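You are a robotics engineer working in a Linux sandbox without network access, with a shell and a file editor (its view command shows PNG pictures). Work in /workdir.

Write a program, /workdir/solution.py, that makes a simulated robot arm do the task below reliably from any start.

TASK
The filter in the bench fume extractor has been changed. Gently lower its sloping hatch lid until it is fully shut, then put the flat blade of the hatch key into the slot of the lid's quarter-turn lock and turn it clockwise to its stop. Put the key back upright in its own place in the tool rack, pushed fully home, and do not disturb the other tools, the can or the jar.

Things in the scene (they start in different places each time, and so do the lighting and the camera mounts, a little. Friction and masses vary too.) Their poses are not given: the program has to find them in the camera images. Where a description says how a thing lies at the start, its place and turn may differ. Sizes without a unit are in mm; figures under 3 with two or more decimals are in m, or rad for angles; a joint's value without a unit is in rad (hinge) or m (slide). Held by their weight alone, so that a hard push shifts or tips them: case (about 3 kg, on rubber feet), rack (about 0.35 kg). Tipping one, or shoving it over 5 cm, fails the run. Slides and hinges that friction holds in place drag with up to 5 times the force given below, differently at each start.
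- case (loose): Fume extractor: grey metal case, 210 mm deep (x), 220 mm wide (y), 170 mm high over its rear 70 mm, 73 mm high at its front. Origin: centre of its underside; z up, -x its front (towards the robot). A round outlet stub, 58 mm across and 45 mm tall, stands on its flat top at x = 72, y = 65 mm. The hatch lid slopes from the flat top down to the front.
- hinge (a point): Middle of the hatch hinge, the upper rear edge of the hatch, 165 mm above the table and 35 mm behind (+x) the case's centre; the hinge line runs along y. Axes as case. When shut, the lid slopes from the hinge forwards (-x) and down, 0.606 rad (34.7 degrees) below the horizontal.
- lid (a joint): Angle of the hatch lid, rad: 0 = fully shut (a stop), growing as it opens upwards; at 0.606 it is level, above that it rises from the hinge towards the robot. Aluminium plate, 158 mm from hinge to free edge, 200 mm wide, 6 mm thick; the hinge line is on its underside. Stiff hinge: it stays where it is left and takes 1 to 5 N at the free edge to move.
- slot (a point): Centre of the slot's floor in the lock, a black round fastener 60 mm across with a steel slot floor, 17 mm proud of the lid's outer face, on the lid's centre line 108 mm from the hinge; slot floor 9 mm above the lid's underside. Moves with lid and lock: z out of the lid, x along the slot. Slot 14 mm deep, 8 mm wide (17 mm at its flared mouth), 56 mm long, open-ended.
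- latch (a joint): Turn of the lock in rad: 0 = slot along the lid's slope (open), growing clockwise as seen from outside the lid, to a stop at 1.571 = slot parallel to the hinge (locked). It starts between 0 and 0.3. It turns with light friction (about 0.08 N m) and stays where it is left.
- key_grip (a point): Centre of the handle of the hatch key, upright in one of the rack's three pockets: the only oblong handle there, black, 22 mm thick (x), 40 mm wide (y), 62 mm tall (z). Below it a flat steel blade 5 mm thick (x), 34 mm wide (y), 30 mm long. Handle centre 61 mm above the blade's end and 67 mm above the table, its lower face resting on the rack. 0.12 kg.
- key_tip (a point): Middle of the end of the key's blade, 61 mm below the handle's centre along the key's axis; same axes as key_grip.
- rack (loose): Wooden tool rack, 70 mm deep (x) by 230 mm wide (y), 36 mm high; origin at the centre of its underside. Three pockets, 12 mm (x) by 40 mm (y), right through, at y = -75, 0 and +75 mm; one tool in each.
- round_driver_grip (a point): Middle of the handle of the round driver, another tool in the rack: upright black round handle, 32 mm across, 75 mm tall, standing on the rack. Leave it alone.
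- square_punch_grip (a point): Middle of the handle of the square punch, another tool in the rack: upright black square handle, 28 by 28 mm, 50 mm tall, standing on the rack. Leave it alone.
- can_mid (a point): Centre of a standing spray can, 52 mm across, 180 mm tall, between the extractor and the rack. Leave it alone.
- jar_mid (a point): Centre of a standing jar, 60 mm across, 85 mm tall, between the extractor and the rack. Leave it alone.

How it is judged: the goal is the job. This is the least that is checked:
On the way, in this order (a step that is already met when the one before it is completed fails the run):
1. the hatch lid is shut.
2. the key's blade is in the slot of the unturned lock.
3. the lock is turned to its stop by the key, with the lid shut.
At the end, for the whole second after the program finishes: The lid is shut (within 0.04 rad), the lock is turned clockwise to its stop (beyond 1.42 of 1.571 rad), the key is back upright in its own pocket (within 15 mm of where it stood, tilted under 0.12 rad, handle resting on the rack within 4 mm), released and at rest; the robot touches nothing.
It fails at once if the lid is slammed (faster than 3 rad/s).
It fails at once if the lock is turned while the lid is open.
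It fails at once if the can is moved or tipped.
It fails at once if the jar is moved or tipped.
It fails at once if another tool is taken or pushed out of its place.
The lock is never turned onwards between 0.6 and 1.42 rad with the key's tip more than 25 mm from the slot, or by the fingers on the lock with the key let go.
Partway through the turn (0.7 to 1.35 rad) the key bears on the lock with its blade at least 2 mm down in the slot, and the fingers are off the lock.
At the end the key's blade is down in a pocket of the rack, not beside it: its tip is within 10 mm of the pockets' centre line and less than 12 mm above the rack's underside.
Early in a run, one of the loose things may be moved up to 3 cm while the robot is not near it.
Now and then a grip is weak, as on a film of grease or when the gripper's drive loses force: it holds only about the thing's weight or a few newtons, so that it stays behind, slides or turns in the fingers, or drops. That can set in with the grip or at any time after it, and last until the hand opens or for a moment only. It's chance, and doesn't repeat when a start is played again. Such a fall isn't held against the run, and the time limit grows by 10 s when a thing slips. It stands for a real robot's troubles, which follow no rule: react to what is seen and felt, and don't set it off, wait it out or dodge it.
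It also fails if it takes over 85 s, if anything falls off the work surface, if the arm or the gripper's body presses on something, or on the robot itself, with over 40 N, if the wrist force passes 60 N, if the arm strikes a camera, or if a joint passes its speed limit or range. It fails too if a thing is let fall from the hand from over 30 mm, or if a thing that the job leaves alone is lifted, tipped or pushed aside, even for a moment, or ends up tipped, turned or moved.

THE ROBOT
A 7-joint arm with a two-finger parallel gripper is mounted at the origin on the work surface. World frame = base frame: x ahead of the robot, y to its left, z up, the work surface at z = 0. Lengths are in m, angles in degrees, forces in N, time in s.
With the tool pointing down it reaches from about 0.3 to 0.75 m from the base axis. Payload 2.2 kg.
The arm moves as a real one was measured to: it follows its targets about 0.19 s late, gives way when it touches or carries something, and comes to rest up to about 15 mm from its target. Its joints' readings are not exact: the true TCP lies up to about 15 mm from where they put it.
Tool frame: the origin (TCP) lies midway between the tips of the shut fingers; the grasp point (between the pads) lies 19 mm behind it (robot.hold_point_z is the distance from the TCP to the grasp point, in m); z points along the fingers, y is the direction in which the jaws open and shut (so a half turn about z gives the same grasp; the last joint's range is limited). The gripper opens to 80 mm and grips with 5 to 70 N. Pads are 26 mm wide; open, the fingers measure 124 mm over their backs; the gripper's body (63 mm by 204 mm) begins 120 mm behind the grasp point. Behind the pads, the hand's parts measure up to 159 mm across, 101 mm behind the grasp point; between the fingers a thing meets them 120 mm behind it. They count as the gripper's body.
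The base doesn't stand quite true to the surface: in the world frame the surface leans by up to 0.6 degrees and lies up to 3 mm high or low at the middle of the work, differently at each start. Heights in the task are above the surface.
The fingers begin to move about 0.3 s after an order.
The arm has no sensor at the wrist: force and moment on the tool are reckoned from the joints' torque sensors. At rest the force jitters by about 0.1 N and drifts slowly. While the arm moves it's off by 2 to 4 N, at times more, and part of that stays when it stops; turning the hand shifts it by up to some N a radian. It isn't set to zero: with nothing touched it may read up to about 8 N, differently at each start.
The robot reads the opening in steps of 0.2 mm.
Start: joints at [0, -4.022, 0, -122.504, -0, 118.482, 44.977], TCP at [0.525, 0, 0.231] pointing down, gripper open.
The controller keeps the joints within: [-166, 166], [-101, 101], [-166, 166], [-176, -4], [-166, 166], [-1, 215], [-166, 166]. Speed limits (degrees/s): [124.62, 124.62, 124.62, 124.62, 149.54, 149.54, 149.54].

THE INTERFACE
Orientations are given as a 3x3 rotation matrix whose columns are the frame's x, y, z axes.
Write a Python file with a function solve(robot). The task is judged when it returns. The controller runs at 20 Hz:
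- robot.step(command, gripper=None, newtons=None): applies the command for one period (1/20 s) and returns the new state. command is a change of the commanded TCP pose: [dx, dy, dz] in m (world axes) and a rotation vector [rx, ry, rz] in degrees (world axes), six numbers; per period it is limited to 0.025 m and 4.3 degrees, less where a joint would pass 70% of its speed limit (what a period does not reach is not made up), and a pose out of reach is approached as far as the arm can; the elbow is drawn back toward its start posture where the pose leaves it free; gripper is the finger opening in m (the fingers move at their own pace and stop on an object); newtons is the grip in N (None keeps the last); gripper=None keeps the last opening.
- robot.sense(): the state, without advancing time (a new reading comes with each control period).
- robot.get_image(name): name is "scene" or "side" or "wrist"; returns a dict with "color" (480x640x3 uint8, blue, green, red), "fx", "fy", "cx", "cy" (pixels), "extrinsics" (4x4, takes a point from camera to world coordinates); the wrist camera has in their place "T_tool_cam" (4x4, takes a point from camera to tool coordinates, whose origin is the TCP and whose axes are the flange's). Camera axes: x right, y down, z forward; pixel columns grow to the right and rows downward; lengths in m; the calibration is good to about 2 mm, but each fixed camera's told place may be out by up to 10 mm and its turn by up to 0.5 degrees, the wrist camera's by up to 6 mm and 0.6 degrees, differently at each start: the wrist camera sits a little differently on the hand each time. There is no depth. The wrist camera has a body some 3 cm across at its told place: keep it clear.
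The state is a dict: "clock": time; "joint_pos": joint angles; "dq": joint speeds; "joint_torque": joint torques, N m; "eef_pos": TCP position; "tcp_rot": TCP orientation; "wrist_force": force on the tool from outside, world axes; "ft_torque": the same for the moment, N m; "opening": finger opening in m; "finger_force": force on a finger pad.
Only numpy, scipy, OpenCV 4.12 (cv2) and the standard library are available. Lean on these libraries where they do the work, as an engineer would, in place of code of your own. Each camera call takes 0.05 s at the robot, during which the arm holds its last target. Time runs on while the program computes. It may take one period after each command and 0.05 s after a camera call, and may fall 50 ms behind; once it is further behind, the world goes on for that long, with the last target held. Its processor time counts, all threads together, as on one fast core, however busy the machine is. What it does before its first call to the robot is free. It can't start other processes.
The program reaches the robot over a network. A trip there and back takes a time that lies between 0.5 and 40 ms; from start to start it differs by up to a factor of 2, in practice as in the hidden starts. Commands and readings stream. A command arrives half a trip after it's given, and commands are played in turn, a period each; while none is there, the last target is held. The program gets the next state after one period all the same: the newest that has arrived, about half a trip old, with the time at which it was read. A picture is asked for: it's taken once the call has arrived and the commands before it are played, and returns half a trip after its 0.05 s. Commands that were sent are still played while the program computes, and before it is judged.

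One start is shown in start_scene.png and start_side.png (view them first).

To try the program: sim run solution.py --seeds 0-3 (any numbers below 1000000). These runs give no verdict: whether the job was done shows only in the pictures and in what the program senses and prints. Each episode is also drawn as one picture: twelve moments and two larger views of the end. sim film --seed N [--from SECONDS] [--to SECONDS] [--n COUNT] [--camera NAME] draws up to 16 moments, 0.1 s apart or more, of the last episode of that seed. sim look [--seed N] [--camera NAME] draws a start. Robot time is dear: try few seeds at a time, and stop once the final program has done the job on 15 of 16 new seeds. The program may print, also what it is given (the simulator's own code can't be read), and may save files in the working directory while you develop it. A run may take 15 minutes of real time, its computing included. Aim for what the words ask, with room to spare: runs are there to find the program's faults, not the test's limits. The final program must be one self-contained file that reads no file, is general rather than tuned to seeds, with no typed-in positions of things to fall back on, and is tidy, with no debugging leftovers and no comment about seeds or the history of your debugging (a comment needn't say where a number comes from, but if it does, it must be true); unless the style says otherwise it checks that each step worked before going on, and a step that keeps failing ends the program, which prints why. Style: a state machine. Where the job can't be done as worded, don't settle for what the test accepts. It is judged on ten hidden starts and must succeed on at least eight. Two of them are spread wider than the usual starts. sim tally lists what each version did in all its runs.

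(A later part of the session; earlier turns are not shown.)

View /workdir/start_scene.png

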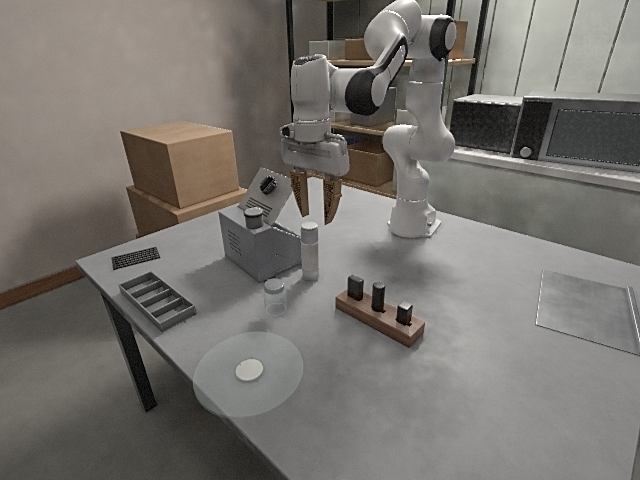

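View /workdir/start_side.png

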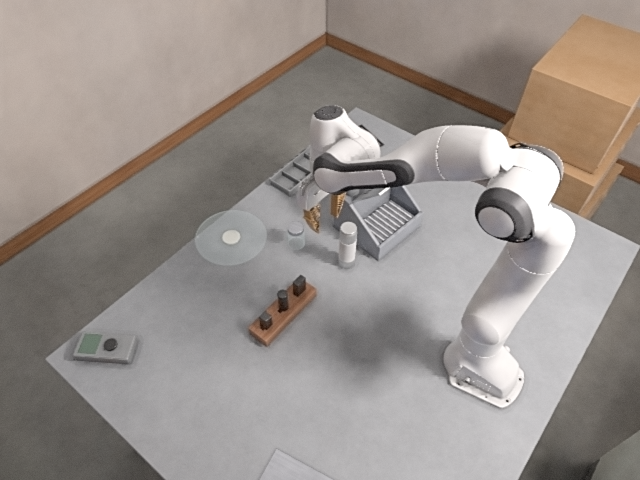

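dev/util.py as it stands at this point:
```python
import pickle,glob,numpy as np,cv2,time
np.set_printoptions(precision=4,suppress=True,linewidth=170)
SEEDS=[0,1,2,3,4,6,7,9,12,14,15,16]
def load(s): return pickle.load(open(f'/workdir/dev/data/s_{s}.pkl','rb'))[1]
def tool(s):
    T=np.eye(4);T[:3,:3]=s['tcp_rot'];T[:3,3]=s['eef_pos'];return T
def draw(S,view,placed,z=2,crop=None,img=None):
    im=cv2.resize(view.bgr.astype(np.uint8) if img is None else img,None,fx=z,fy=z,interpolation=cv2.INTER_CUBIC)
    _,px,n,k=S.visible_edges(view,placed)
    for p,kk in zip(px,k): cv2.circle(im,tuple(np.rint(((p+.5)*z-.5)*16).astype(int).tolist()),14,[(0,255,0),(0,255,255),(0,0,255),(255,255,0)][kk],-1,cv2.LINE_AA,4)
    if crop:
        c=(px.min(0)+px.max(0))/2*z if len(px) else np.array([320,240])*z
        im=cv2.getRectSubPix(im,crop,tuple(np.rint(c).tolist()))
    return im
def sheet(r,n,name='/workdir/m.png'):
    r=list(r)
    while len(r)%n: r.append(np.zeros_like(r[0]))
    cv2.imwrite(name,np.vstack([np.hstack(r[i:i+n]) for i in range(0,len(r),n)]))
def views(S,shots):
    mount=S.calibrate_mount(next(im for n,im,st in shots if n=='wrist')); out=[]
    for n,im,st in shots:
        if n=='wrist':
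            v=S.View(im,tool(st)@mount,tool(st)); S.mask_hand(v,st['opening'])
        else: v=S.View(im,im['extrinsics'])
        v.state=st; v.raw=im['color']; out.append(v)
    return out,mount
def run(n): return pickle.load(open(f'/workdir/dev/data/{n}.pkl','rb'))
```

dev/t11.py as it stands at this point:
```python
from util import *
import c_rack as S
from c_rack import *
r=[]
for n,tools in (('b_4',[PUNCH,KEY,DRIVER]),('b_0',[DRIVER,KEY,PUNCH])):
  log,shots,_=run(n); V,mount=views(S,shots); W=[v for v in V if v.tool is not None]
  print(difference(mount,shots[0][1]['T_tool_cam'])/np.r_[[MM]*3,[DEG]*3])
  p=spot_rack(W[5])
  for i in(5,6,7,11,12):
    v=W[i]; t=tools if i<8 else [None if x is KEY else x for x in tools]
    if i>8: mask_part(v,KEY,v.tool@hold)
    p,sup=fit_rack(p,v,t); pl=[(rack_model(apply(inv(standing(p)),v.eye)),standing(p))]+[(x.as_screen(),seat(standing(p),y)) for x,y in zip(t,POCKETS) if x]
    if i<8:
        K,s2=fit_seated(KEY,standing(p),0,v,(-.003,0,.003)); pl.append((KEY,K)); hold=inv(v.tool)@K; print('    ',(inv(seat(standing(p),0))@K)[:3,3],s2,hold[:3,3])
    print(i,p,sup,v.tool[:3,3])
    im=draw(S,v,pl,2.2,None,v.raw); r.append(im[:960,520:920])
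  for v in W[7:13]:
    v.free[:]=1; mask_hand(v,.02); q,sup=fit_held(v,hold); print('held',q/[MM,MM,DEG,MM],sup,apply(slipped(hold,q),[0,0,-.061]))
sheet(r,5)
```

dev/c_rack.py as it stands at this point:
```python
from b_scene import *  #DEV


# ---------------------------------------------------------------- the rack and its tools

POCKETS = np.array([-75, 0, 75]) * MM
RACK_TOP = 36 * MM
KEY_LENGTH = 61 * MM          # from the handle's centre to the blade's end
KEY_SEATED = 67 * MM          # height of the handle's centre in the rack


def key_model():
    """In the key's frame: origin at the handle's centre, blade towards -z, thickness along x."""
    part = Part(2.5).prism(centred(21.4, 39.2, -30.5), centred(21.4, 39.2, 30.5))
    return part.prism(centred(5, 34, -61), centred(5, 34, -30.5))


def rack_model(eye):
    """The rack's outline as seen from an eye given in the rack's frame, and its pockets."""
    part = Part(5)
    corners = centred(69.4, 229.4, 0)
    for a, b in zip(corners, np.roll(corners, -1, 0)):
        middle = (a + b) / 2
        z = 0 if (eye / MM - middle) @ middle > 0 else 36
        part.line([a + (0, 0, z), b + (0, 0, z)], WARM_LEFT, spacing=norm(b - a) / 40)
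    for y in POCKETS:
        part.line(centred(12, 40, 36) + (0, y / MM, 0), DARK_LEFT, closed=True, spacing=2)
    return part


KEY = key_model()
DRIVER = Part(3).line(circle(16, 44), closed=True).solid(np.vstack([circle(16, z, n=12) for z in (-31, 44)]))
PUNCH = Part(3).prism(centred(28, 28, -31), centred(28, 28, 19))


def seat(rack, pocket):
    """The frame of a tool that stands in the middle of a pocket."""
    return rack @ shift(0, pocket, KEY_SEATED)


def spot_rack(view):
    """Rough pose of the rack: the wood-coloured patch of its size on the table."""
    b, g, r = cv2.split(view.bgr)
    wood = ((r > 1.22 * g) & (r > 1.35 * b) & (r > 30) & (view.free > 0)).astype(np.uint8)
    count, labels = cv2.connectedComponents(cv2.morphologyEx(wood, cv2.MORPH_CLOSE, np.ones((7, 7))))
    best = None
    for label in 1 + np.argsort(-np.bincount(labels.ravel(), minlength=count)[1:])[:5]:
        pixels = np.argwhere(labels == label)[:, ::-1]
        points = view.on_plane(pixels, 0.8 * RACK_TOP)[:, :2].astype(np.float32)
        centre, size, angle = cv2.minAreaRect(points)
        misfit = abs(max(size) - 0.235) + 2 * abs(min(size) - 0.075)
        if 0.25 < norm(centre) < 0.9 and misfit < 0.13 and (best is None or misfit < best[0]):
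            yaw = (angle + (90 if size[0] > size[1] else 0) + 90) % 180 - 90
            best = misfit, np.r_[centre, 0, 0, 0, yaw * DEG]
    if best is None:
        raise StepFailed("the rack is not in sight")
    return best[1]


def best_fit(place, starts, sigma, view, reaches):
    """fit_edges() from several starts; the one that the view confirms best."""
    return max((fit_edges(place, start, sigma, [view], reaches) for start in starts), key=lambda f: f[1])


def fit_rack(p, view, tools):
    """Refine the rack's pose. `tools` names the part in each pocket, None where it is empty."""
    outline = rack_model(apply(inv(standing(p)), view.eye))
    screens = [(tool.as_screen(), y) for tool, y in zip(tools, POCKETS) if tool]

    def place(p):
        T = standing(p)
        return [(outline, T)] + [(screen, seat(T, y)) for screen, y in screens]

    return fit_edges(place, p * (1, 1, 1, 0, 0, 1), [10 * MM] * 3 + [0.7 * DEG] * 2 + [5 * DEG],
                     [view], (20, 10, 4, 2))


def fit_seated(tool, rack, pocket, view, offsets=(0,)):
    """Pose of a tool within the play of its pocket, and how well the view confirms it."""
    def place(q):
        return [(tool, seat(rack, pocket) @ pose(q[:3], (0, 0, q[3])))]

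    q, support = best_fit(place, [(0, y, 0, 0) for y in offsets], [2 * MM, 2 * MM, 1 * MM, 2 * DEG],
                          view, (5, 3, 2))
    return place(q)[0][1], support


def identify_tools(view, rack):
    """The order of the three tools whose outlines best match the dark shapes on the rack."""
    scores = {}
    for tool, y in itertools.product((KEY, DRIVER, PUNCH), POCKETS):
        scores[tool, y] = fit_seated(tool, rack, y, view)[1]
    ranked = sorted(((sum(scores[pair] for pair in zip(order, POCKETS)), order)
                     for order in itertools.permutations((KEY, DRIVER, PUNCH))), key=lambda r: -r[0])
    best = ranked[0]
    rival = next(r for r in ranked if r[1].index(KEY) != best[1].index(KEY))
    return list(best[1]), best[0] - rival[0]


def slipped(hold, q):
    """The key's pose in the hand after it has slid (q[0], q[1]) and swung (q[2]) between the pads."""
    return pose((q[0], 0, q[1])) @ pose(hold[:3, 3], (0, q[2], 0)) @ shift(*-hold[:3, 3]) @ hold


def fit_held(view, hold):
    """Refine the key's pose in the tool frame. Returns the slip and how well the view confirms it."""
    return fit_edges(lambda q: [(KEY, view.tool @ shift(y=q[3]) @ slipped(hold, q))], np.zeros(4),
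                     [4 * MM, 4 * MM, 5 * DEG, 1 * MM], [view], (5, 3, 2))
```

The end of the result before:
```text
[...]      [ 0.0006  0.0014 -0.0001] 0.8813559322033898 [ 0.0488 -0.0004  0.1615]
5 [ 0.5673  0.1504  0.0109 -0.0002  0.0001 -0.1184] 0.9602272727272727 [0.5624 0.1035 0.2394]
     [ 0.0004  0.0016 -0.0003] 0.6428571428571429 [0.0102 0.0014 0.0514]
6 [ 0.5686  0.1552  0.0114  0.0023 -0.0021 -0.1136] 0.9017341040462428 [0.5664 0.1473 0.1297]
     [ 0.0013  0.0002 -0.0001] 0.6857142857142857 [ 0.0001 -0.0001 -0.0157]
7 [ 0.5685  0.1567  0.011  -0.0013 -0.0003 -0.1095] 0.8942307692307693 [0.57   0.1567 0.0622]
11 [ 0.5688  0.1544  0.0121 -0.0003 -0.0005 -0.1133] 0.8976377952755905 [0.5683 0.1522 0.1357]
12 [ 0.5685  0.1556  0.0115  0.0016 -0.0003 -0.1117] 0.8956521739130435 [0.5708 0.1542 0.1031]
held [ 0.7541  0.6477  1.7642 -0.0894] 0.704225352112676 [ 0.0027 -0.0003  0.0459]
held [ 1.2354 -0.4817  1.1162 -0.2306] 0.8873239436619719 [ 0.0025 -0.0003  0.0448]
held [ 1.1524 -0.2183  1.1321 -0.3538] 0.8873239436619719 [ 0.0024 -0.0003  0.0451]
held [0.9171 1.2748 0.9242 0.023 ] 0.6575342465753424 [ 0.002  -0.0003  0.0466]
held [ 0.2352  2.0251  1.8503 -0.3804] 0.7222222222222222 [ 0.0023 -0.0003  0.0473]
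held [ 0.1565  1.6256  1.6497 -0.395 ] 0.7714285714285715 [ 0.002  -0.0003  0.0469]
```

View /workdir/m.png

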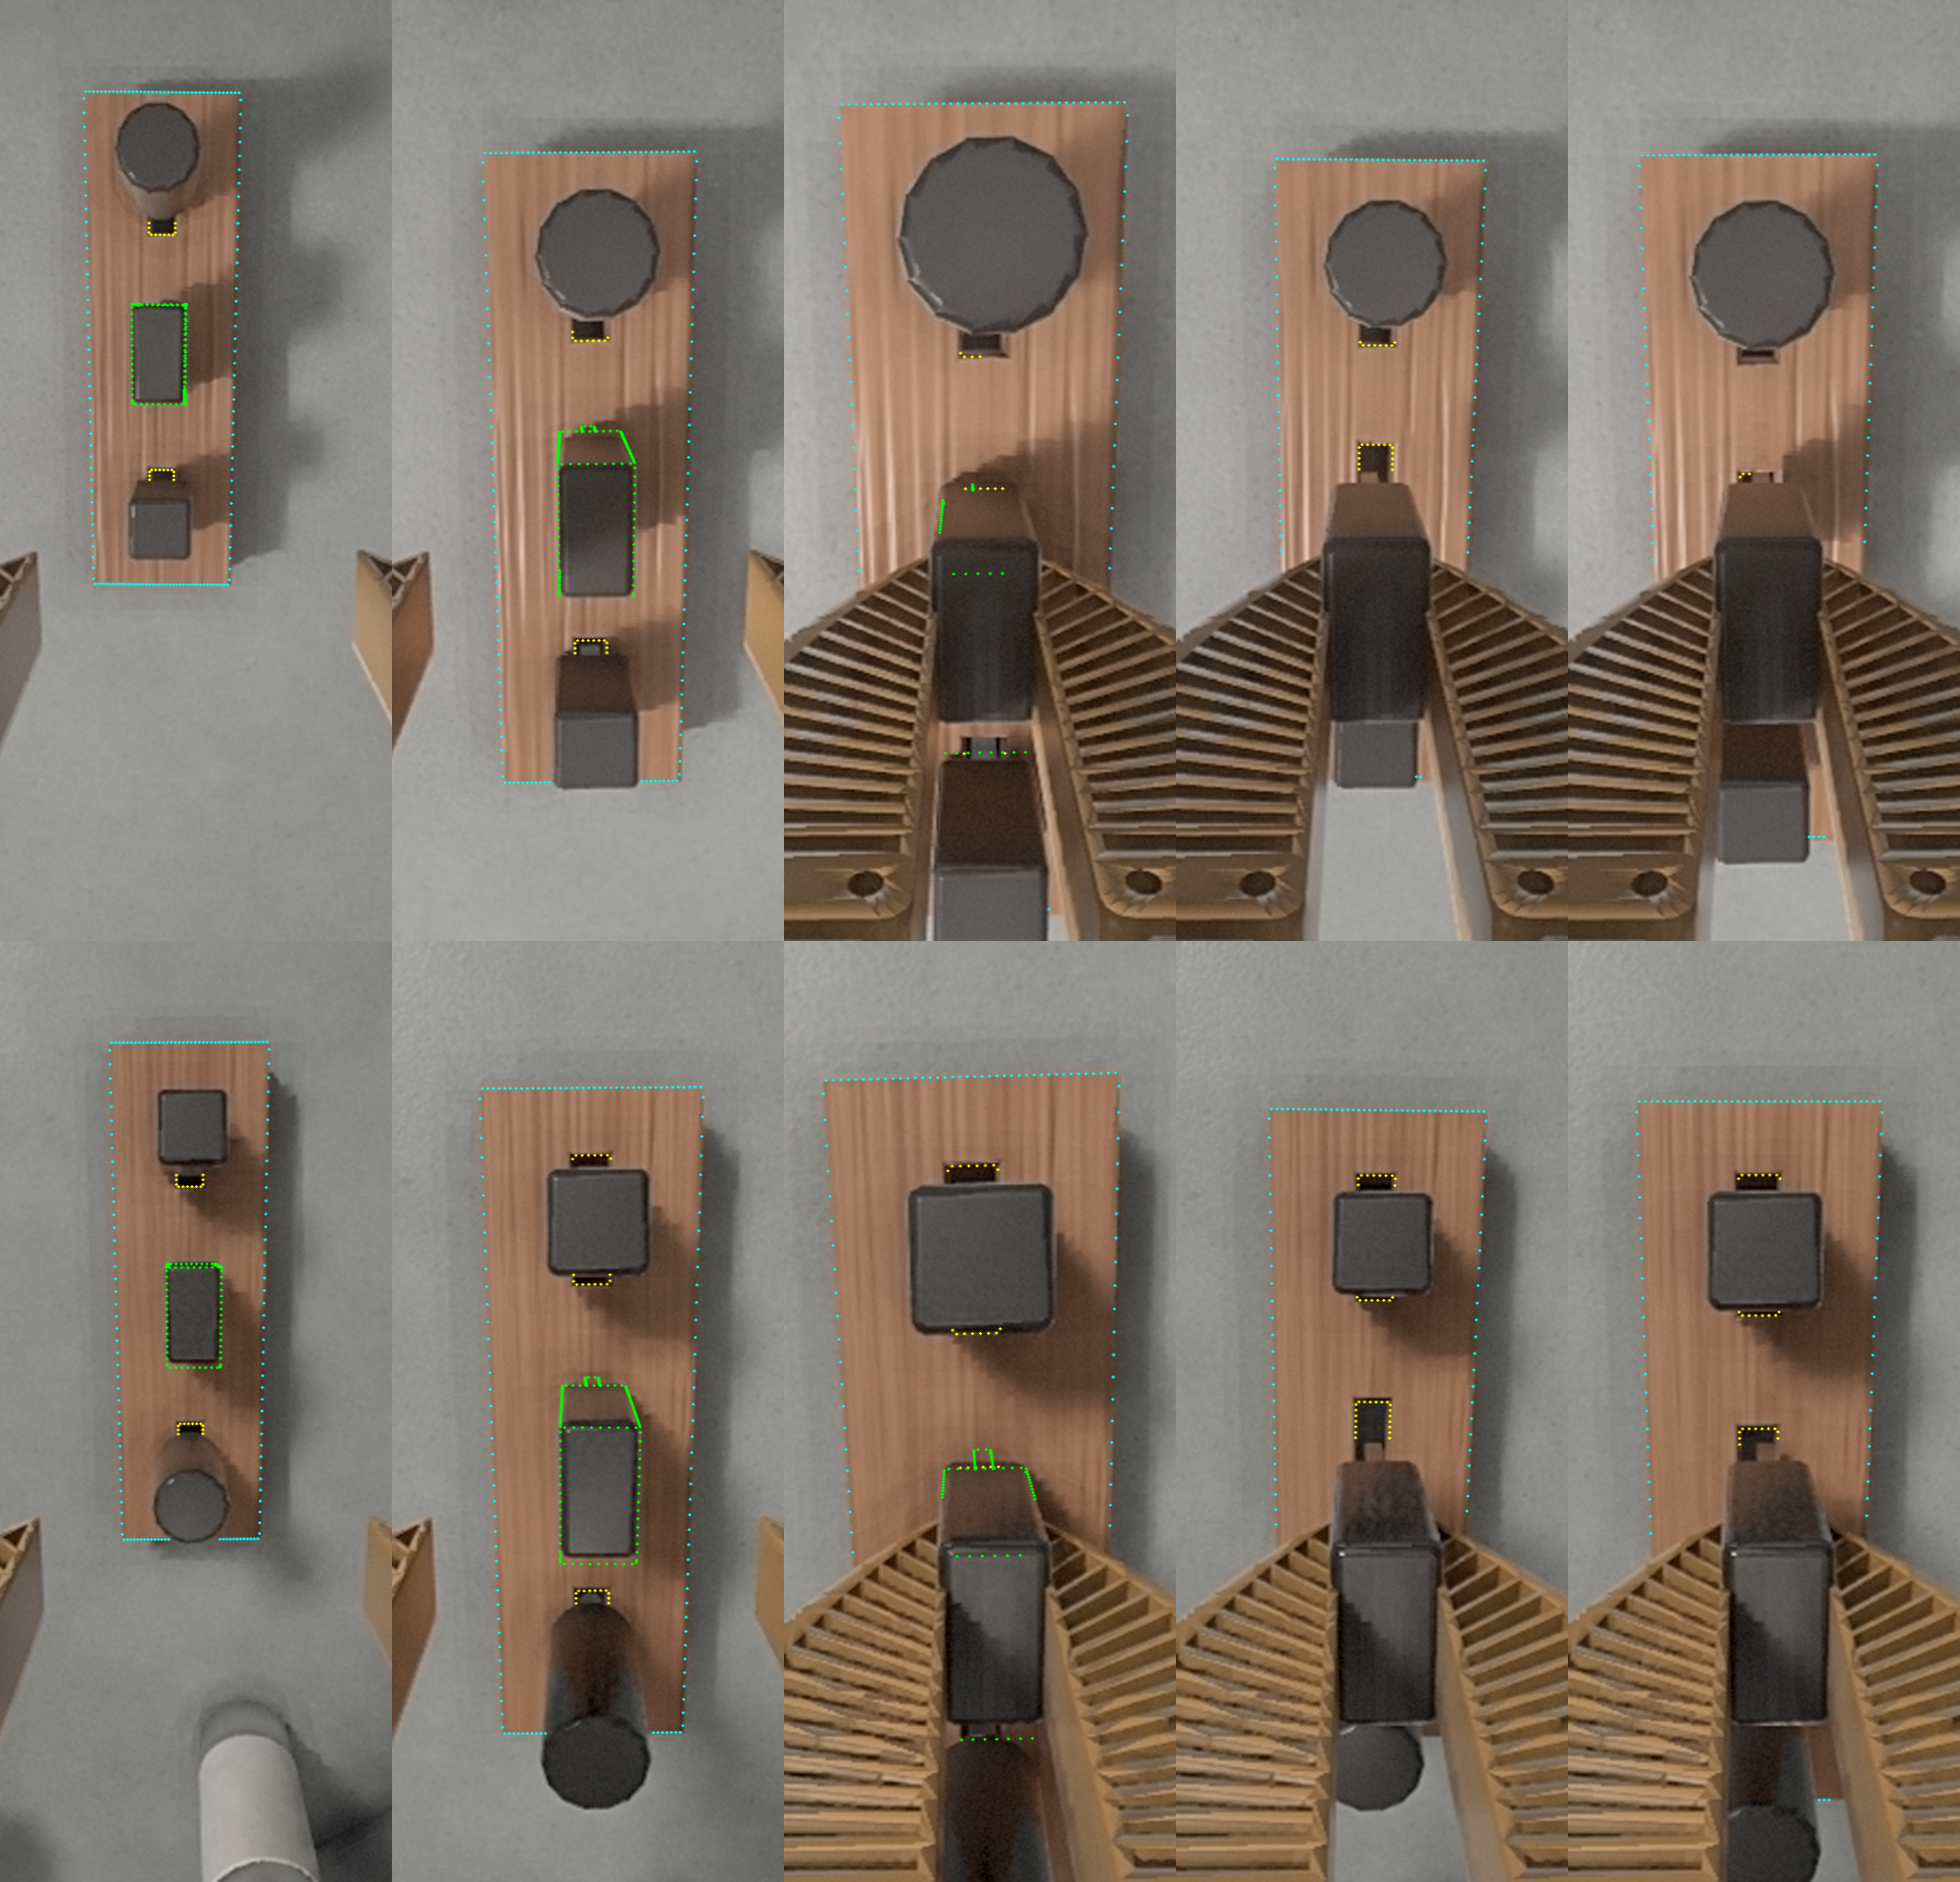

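```bash
cd /workdir/dev; python3 - <<'E'
s=open('c_rack.py').read()
a=s.index("def key_model");b=s.index("def rack_model")
s=s[:a]+'''def key_model():
    """In the key's frame: origin at the handle's centre, blade towards -z, thickness along x."""
    part = Part(3).prism(centred(21.4, 39.2, -30.5), centred(21.4, 39.2, 30.5))
    for y, z in itertools.product((-19.6, 19.6), (-30.5, 30.5)):  # the short edges show slips best
        part.line([(-8, y, z), (8, y, z)], spacing=2)
    for y in (-17, 17):
        part.line([(-1, y, -61), (1, y, -61)], spacing=0.4)
    return part


'''+s[b:]
a=s.index("def fit_seated");b=s.index("def identify_tools")
s=s[:a]+'''def fit_seated(tool, rack, pocket, view, thorough=False):
    """Pose of a tool within the play of its pocket, and how well the view confirms it.

    The tool may seem to lean, as the hand's true tilt is a degree or two off its readings.
    """
    def place(q):
        return [(tool, rack @ shift(0, pocket, RACK_TOP) @ pose(q[:3], q[3:]) @ shift(z=KEY_SEATED - RACK_TOP))]

    leans = np.array((0, -2, 2, -4, 4) if thorough else (0,)) * DEG
    q, support = best_fit(place, [(0, 0, 0, lean, 0, 0) for lean in leans],
                          [1.5 * MM, 1.5 * MM, 0.7 * MM, 2 * DEG, 1 * DEG, 2 * DEG], view, (6, 3, 2))
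    return place(q)[0][1], support


'''+s[b:]
a=s.index("def slipped")
s=s[:a]+'''def slipped(hold, q):
    """The key's pose in the tool frame after a shift q[:3] and a swing q[3] between the pads."""
    return pose(hold[:3, 3] + q[:3], (0, q[3], 0)) @ shift(*-hold[:3, 3]) @ hold


def fit_held(view, hold, leeway=1.0):
    """Refine the key's pose in the tool frame; also how well the view confirms it."""
    q, support = fit_edges(lambda q: [(KEY, view.tool @ slipped(hold, q))], np.zeros(4),
                           np.array([1.5 * MM, 0.5 * MM, 1 * MM, 1.5 * DEG]) * leeway, [view], (4, 3, 2))
    return slipped(hold, q), support


def search_held(view, hold):
    """The key's pose in the tool frame after a slip of any size."""
    maps = view.edge_maps(3)
    shifts = np.array(list(itertools.product(np.arange(-20, 21, 1.0), (0,), np.arange(-18, 40, 3.0)))) * MM
    guesses = []
    for swing in np.arange(-60, 61, 4) * DEG:
        T = view.tool @ slipped(hold, np.r_[0, 0, 0, swing])
        points = apply(T, KEY.points)
        seen = unhidden(points, view.eye, [(KEY, T)])
        _, normals = view.normals(points[seen], KEY.tangents[seen] @ T[:3, :3].T)
        pixels = view.project(points[seen] + (shifts @ view.tool[:3, :3].T)[:, None])
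        score = view.support(maps, pixels, normals) * seen.sum()
        score /= view.free[view.cells(pixels)].sum(1) + 30
        guesses.append((score.max(), np.r_[shifts[score.argmax()], swing]))
    guesses.sort(key=lambda g: -g[0])
    return max((fit_held(view, slipped(hold, q), 2) for _, q in guesses[:5]), key=lambda f: f[1])
'''
open('c_rack.py','w').write(s)
E
cat > t11.py <<'E'
from util import *
import c_rack as S
from c_rack import *
r=[]
def d(h): return np.r_[h[:3,3]/MM,np.degrees(np.arcsin(-h[0,2])),apply(h,[0,0,-.061])/MM].round(1)
for n,tools in (('b_4',[PUNCH,KEY,DRIVER]),('b_0',[DRIVER,KEY,PUNCH])):
  log,shots,_=run(n); V,mount=views(S,shots); W=[v for v in V if v.tool is not None]
  p=spot_rack(W[5])
  for i in(5,6,7):
    v=W[i]; p,sup=fit_rack(p,v,tools); t=time.time()
    if i==5: o,m=identify_tools(v,standing(p)); print('id',o.index(KEY),m)
    K,s2=fit_seated(KEY,standing(p),0,v,True); hold=inv(v.tool)@K; print('    ',difference(K,seat(standing(p),0))/np.r_[[MM]*3,[DEG]*3],s2,d(hold),time.time()-t)
  r.append(draw(S,v,[(KEY,K)],4,(320,600),v.raw))
  for v in W[8:13]:
    h,sup=fit_held(v,hold); t=time.time(); h2,s2=search_held(v,hold); print('held',d(h),round(sup,2),d(h2),round(s2,2),time.time()-t)
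    r.append(draw(S,v,[(KEY,v.tool@h)],4,(320,600),v.raw))
sheet(r,6)
E
python3 t11.py
```

View /workdir/m.png

```text
id 1 0.4275973597843288
     [ 1.3503  2.598  -0.0436 -2.5857  0.8902 -0.1879] 0.9203539823008849 [ 50.8 -13.1 162.3  -3.   47.7 -12.7 223.3] 0.20160603523254395
     [ 0.8366  2.014  -0.2521 -3.6238  1.5273 -0.4045] 0.7952755905511811 [  7.2   2.2  54.6  -4.4   2.6   1.9 115.4] 0.07361006736755371
     [-0.1964  1.0836  0.0337 -1.751   0.7808  0.3226] 0.6578947368421053 [  4.7   0.4 -13.9  -1.8   2.7   0.4  47.1] 0.06363987922668457
held [  4.9   0.2 -13.9  -2.4   2.3   0.2  47.1] 0.35 [-10.4   0.4  -5.6 -29.5 -40.4   0.4  47.4] 1.0 0.23281598091125488
held [  4.4   0.5 -13.9  -2.1   2.1   0.4  47.1] 0.55 [ 6.1 -0.3 -8.8 -1.6  4.4 -0.3 52.2] 0.86 0.22835373878479004
held [  5.9  -0.1 -13.7  -1.2   4.6  -0.1  47.3] 0.49 [-10.6   0.4  -5.5 -29.5 -40.7   0.4  47.6] 1.0 0.22751450538635254
held [  6.    0.2 -13.6  -1.1   4.8   0.2  47.4] 0.55 [-10.1   0.4  -5.  -29.3 -40.    0.4  48.2] 1.0 0.23377728462219238
held [  5.7   0.3 -13.7  -0.9   4.7   0.3  47.3] 0.72 [ -8.6   0.4 -10.2 -29.6 -38.8   0.4  42.8] 1.0 0.22603535652160645
id 1 0.3375098900263618
     [ 0.6316  2.2366 -0.0171 -1.0968  0.252  -0.0869] 1.0 [ 49.7  -0.6 161.5  -1.1  48.6  -0.8 222.4] 0.18316411972045898
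     [ 0.6694  2.6167 -0.1998 -1.9468  0.2434 -0.191 ] 0.7235772357723578 [ 11.3   1.3  51.3  -1.1  10.2   1.4 112.3] 0.08264303207397461
     [ 0.9909  2.7404 -0.117  -2.3427  0.3401 -0.313 ] 0.8823529411764706 [  2.8  -0.9 -15.7  -2.4   0.2  -1.1  45.3] 0.06623506546020508
held [  2.8  -0.6 -15.3  -2.    0.6  -0.8  45.7] 0.91 [  2.5  -0.5 -14.7  -1.8   0.6  -0.7  46.3] 0.97 0.2402021884918213
held [  2.7  -0.6 -15.1  -1.8   0.8  -0.8  45.8] 0.99 [  2.4  -0.5 -14.4  -1.6   0.7  -0.7  46.5] 0.97 0.24669528007507324
held [  2.4  -1.  -15.4  -1.2   1.1  -1.2  45.6] 0.58 [-17.3  -0.9   1.6 -22.4 -40.6  -1.1  57.9] 1.0 0.2888152599334717
held [  2.4  -0.9 -15.5  -1.    1.4  -1.1  45.5] 0.7 [-17.9  -0.9   4.5 -20.8 -39.6  -1.1  61.6] 0.94 0.2583749294281006
held [  2.4  -1.  -15.4  -0.9   1.5  -1.3  45.6] 0.76 [-18.   -0.9   4.7 -20.9 -39.8  -1.1  61.7] 0.96 0.2581508159637451
```

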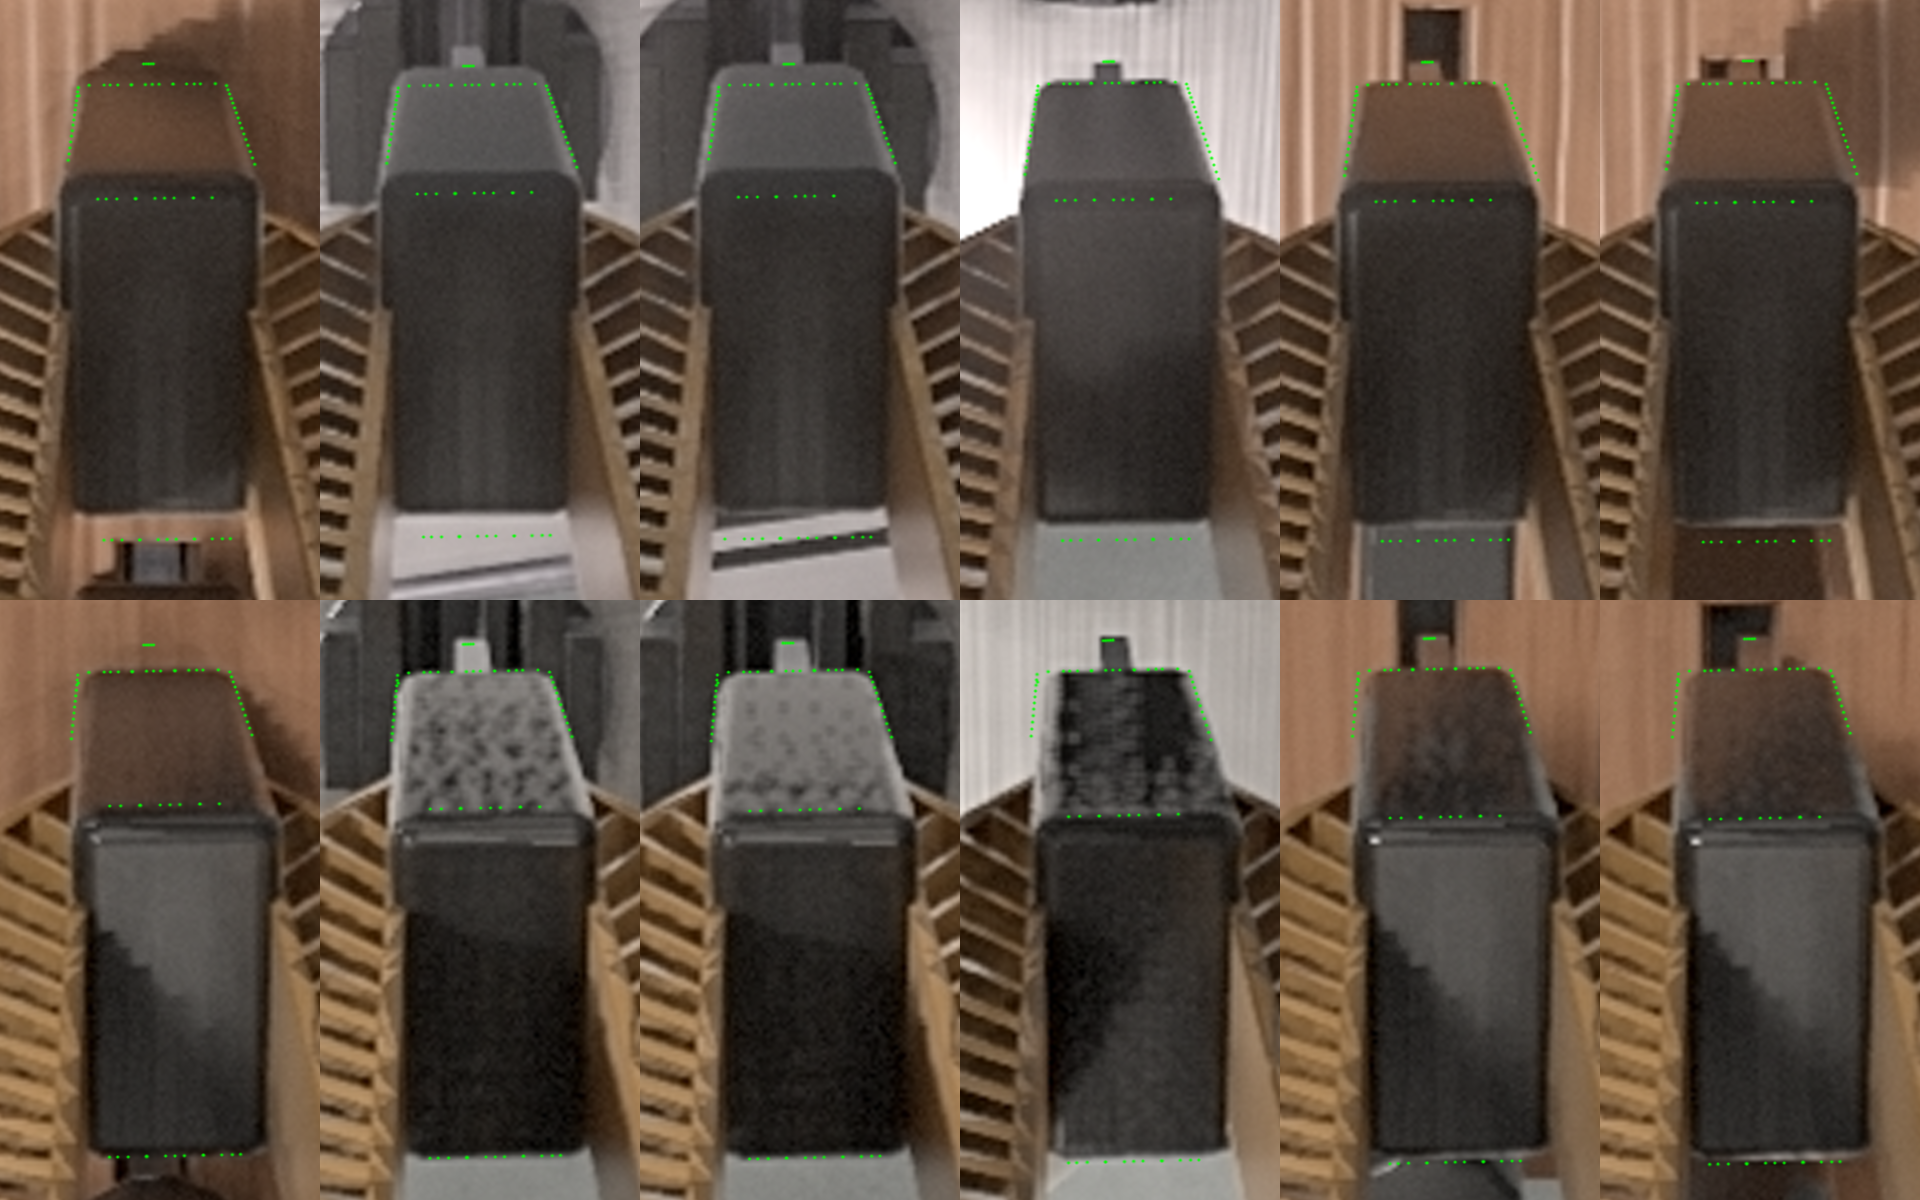

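```bash
cd /workdir/dev; python3 - <<'E'
s=open('c_rack.py').read()
a=s.index("def key_model");b=s.index("def rack_model")
s=s[:a]+s[b:]
s=s.replace("KEY = key_model()\n","""# Tools, in frames that are 31 mm above their handles' lower faces, with the thickness along x.
KEY = Part(3).prism(centred(21.4, 39.2, -30.5), centred(21.4, 39.2, 30.5))
BLADE = Part(3).prism(centred(5, 34, -61), centred(5, 34, -30.5))
""")
a=s.index("def slipped")
s=s[:a]+'''def held(grasp):
    """The key's pose in the tool frame from its grasp: x and z of its centre, and its swing."""
    return pose((grasp[0], 0, grasp[1]), (0, grasp[2], 0)) @ inv(turn(z=np.pi / 2) @ FLIP)


class HeldKey:
    """Scores grasps against a wrist view.

    Between flat pads the key can only slide and swing in the tool's x-z plane, and all its
    edges that cross that plane show as level lines in the strip between the fingers.
    """

    def __init__(self, view):
        self.view = view
        rows = np.arange(view.grey.shape[0], dtype=np.float32)
        line = view.project(apply(view.tool, [(0.02, 0, 0.03), (-0.02, 0, -0.05)]))
        middle = np.polyval(np.polyfit(line[:, 1], line[:, 0], 1), rows)
        columns = (middle[:, None] + np.arange(-11, 12)).astype(np.float32)
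        grey, warmth = (cv2.remap(m, columns, np.tile(rows[:, None], 23), cv2.INTER_LINEAR)
                        for m in (view.grey, view.warmth))
        level = ndimage.uniform_filter1d(grey.mean(1), 7) + 20
        rise, warming = (np.gradient(m, axis=0) * 2 / level[:, None] for m in (grey, warmth))

        def strength(grey_step, colour_step):
            return np.log1p((grey_step ** 2 + (0.6 * colour_step) ** 2) / 0.05 ** 2) / 4

        wide, wide_colour = np.median(rise, 1), np.median(warming, 1)
        self.edge = strength(wide, wide_colour)
        self.darkening, self.brightening = self.edge * np.where(wide < 0, (1, 0.4), (0.4, 1)).T if False else (
            self.edge * np.where(wide < 0, 1, 0.4), self.edge * np.where(wide > 0, 1, 0.4))
        self.tip = strength(rise[:, 9:14].mean(1) - wide, warming[:, 9:14].mean(1) - wide_colour)
        self.clutter = np.cumsum((self.edge - 0.25).clip(0))
        self.paleness = np.cumsum((np.log(grey.mean(1) / np.percentile(grey[200:], 8)) - 0.8).clip(0))

    def score(self, x, z, swing):
        camera = inv(self.view.T) @ self.view.tool
        c, s = np.cos(swing), np.sin(swing)

        def row(a, b):
            px, pz = x + (c * a + s * b) * MM, z + (c * b - s * a) * MM
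            down, depth = (camera[i, 0] * px + camera[i, 2] * pz + camera[i, 3] for i in (1, 2))
            return self.view.K[1, 1] * down / depth + self.view.K[1, 2]

        def at(profile, rows):
            return np.interp(rows, np.arange(len(profile)), profile)

        def within(total, first, last):
            return at(total, np.maximum(last - 4, first + 7)) - at(total, first + 7)

        near, far = row(19.8, -29.3), row(-19.3, -30.2)
        near_foot, far_foot, tip = row(19.6, 30.3), row(-19.6, 30.3), row(17, 61)
        return (at(self.darkening, near) + at(self.brightening, far)
                + at(self.edge, near_foot) * (near_foot < near - 4)
                + at(self.edge, far_foot) * (far_foot > far + 4)
                + 0.7 * at(self.tip, tip) * (tip < np.minimum(near, near_foot) - 2.5)
                - 0.25 * (within(self.clutter, near, far) + within(self.clutter, near_foot, near))
                - 0.1 * within(self.paleness, near, far))

    def best(self, grasp, spread, steps=(41, 15, 31)):
        """The best grasp within `spread` of the given one, and its score."""
        grid = np.meshgrid(*(np.linspace(-1, 1, n) for n in steps), indexing="ij", sparse=True)
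        grasps = [g + s * u for g, s, u in zip(grasp, spread, grid)]
        score = self.score(*grasps) - 0.4 * sum(u ** 2 for u in grid)
        index = np.unravel_index(score.argmax(), score.shape)
        found = np.array([g.ravel()[i] for g, i in zip(grasps, index)])
        return found, self.score(*found)
'''
s=s.replace('''        self.darkening, self.brightening = self.edge * np.where(wide < 0, (1, 0.4), (0.4, 1)).T if False else (
            self.edge * np.where(wide < 0, 1, 0.4), self.edge * np.where(wide > 0, 1, 0.4))
''','''        self.darkening = self.edge * np.where(wide < 0, 1, 0.4)
        self.brightening = self.edge * np.where(wide > 0, 1, 0.4)
''')
open('c_rack.py','w').write(s)
E
cat > t11.py <<'E'
from util import *
import c_rack as S
from c_rack import *
r=[]
def d(g): return np.r_[g/[MM,MM,DEG],apply(held(g),[0,0,-.061])[0]/MM].round(1)
for n,idx,z in (('b_4',range(7,13),-.0139),('b_0',range(7,13),-.0157),('a_4',range(8,14),-.0068)):
  log,shots,_=run(n); V,mount=views(S,shots); W=[v for v in V if v.tool is not None]
  for i in idx:
    v=W[i]; H=HeldKey(v); t=time.time()
    g,s=H.best([0,z,0],[12*MM,1.5*MM,7*DEG],(61,5,29)); t1=time.time()
    g2,s2=H.best([0,z+.008,0],[22*MM,28*MM,50*DEG],(67,29,67))
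    print(n,i,d(g),round(s,2),d(g2),round(s2,2),round(t1-t,3),round(time.time()-t1,3))
    r.append(draw(S,v,[(KEY,v.tool@held(g)),(BLADE,v.tool@held(g))],4,(320,600),v.raw))
sheet(r,6)
E
python3 t11.py
```

View /workdir/m.png

```text
b_4 7 [  8.4 -13.9   0.5   8.9] 2.34 [-10.7  -9.9 -33.3 -44.2] 2.66 0.002 0.021
b_4 8 [  7.2 -13.9  -1.5   5.6] 3.2 [  6.7 -11.9  -1.5   5.1] 3.24 0.001 0.02
b_4 9 [  7.2 -13.9  -1.5   5.6] 3.13 [  6.7 -11.9  -1.5   5.1] 3.05 0.001 0.02
b_4 10 [  6.8 -13.9  -2.5   4.1] 3.41 [ 5.3 -9.9 -1.5  3.7] 3.27 0.001 0.02
b_4 11 [  7.2 -13.2  -2.    5.1] 2.38 [ 6.  -9.9 -1.5  4.4] 2.6 0.001 0.02
b_4 12 [  8.4 -13.2   0.5   8.9] 2.38 [  8.7 -13.9   0.    8.7] 2.36 0.001 0.02
b_0 7 [  2.8 -15.7  -1.5   1.2] 0.33 [-18.  -33.7   7.6 -10. ] 1.18 0.001 0.023
b_0 8 [  2.4 -14.9  -1.    1.3] 3.17 [  1.3 -11.7   0.    1.3] 3.05 0.001 0.022
b_0 9 [  2.4 -14.9  -1.    1.3] 3.22 [  1.3 -11.7   0.    1.3] 3.17 0.001 0.021
b_0 10 [  2.  -14.9  -0.5   1.5] 3.8 [  0.7 -11.7   0.    0.7] 3.95 0.001 0.022
b_0 11 [  2.8 -14.9  -1.    1.7] 1.98 [ 0.  -9.7  1.5  1.6] 2.31 0.001 0.021
b_0 12 [  2.8 -14.9  -1.    1.7] 1.91 [  8.7 -19.7   9.1  18.3] 2.21 0.001 0.022
a_4 8 [ 5.6 -6.8 -1.5  4. ] 2.19 [-12.7  -2.8 -33.3 -46.2] 2.75 0.002 0.024
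a_4 9 [ 5.2 -6.  -1.5  3.6] 3.55 [ 4.7 -4.8 -1.5  3.1] 3.52 0.002 0.022
a_4 10 [ 5.2 -6.8 -2.   3.1] 2.58 [ 4.7 -4.8 -1.5  3.1] 2.61 0.002 0.021
a_4 11 [ 5.2 -6.8 -2.   3.1] 2.45 [ 4.7 -4.8 -1.5  3.1] 2.47 0.002 0.021
a_4 12 [ 6.4 -6.8  0.5  6.9] 1.99 [  9.3 -10.8   3.   12.6] 2.11 0.001 0.02
a_4 13 [ 5.2 -6.  -2.   3.1] 2.2 [ 4.  -2.8 -1.5  2.4] 2.16 0.001 0.023
```

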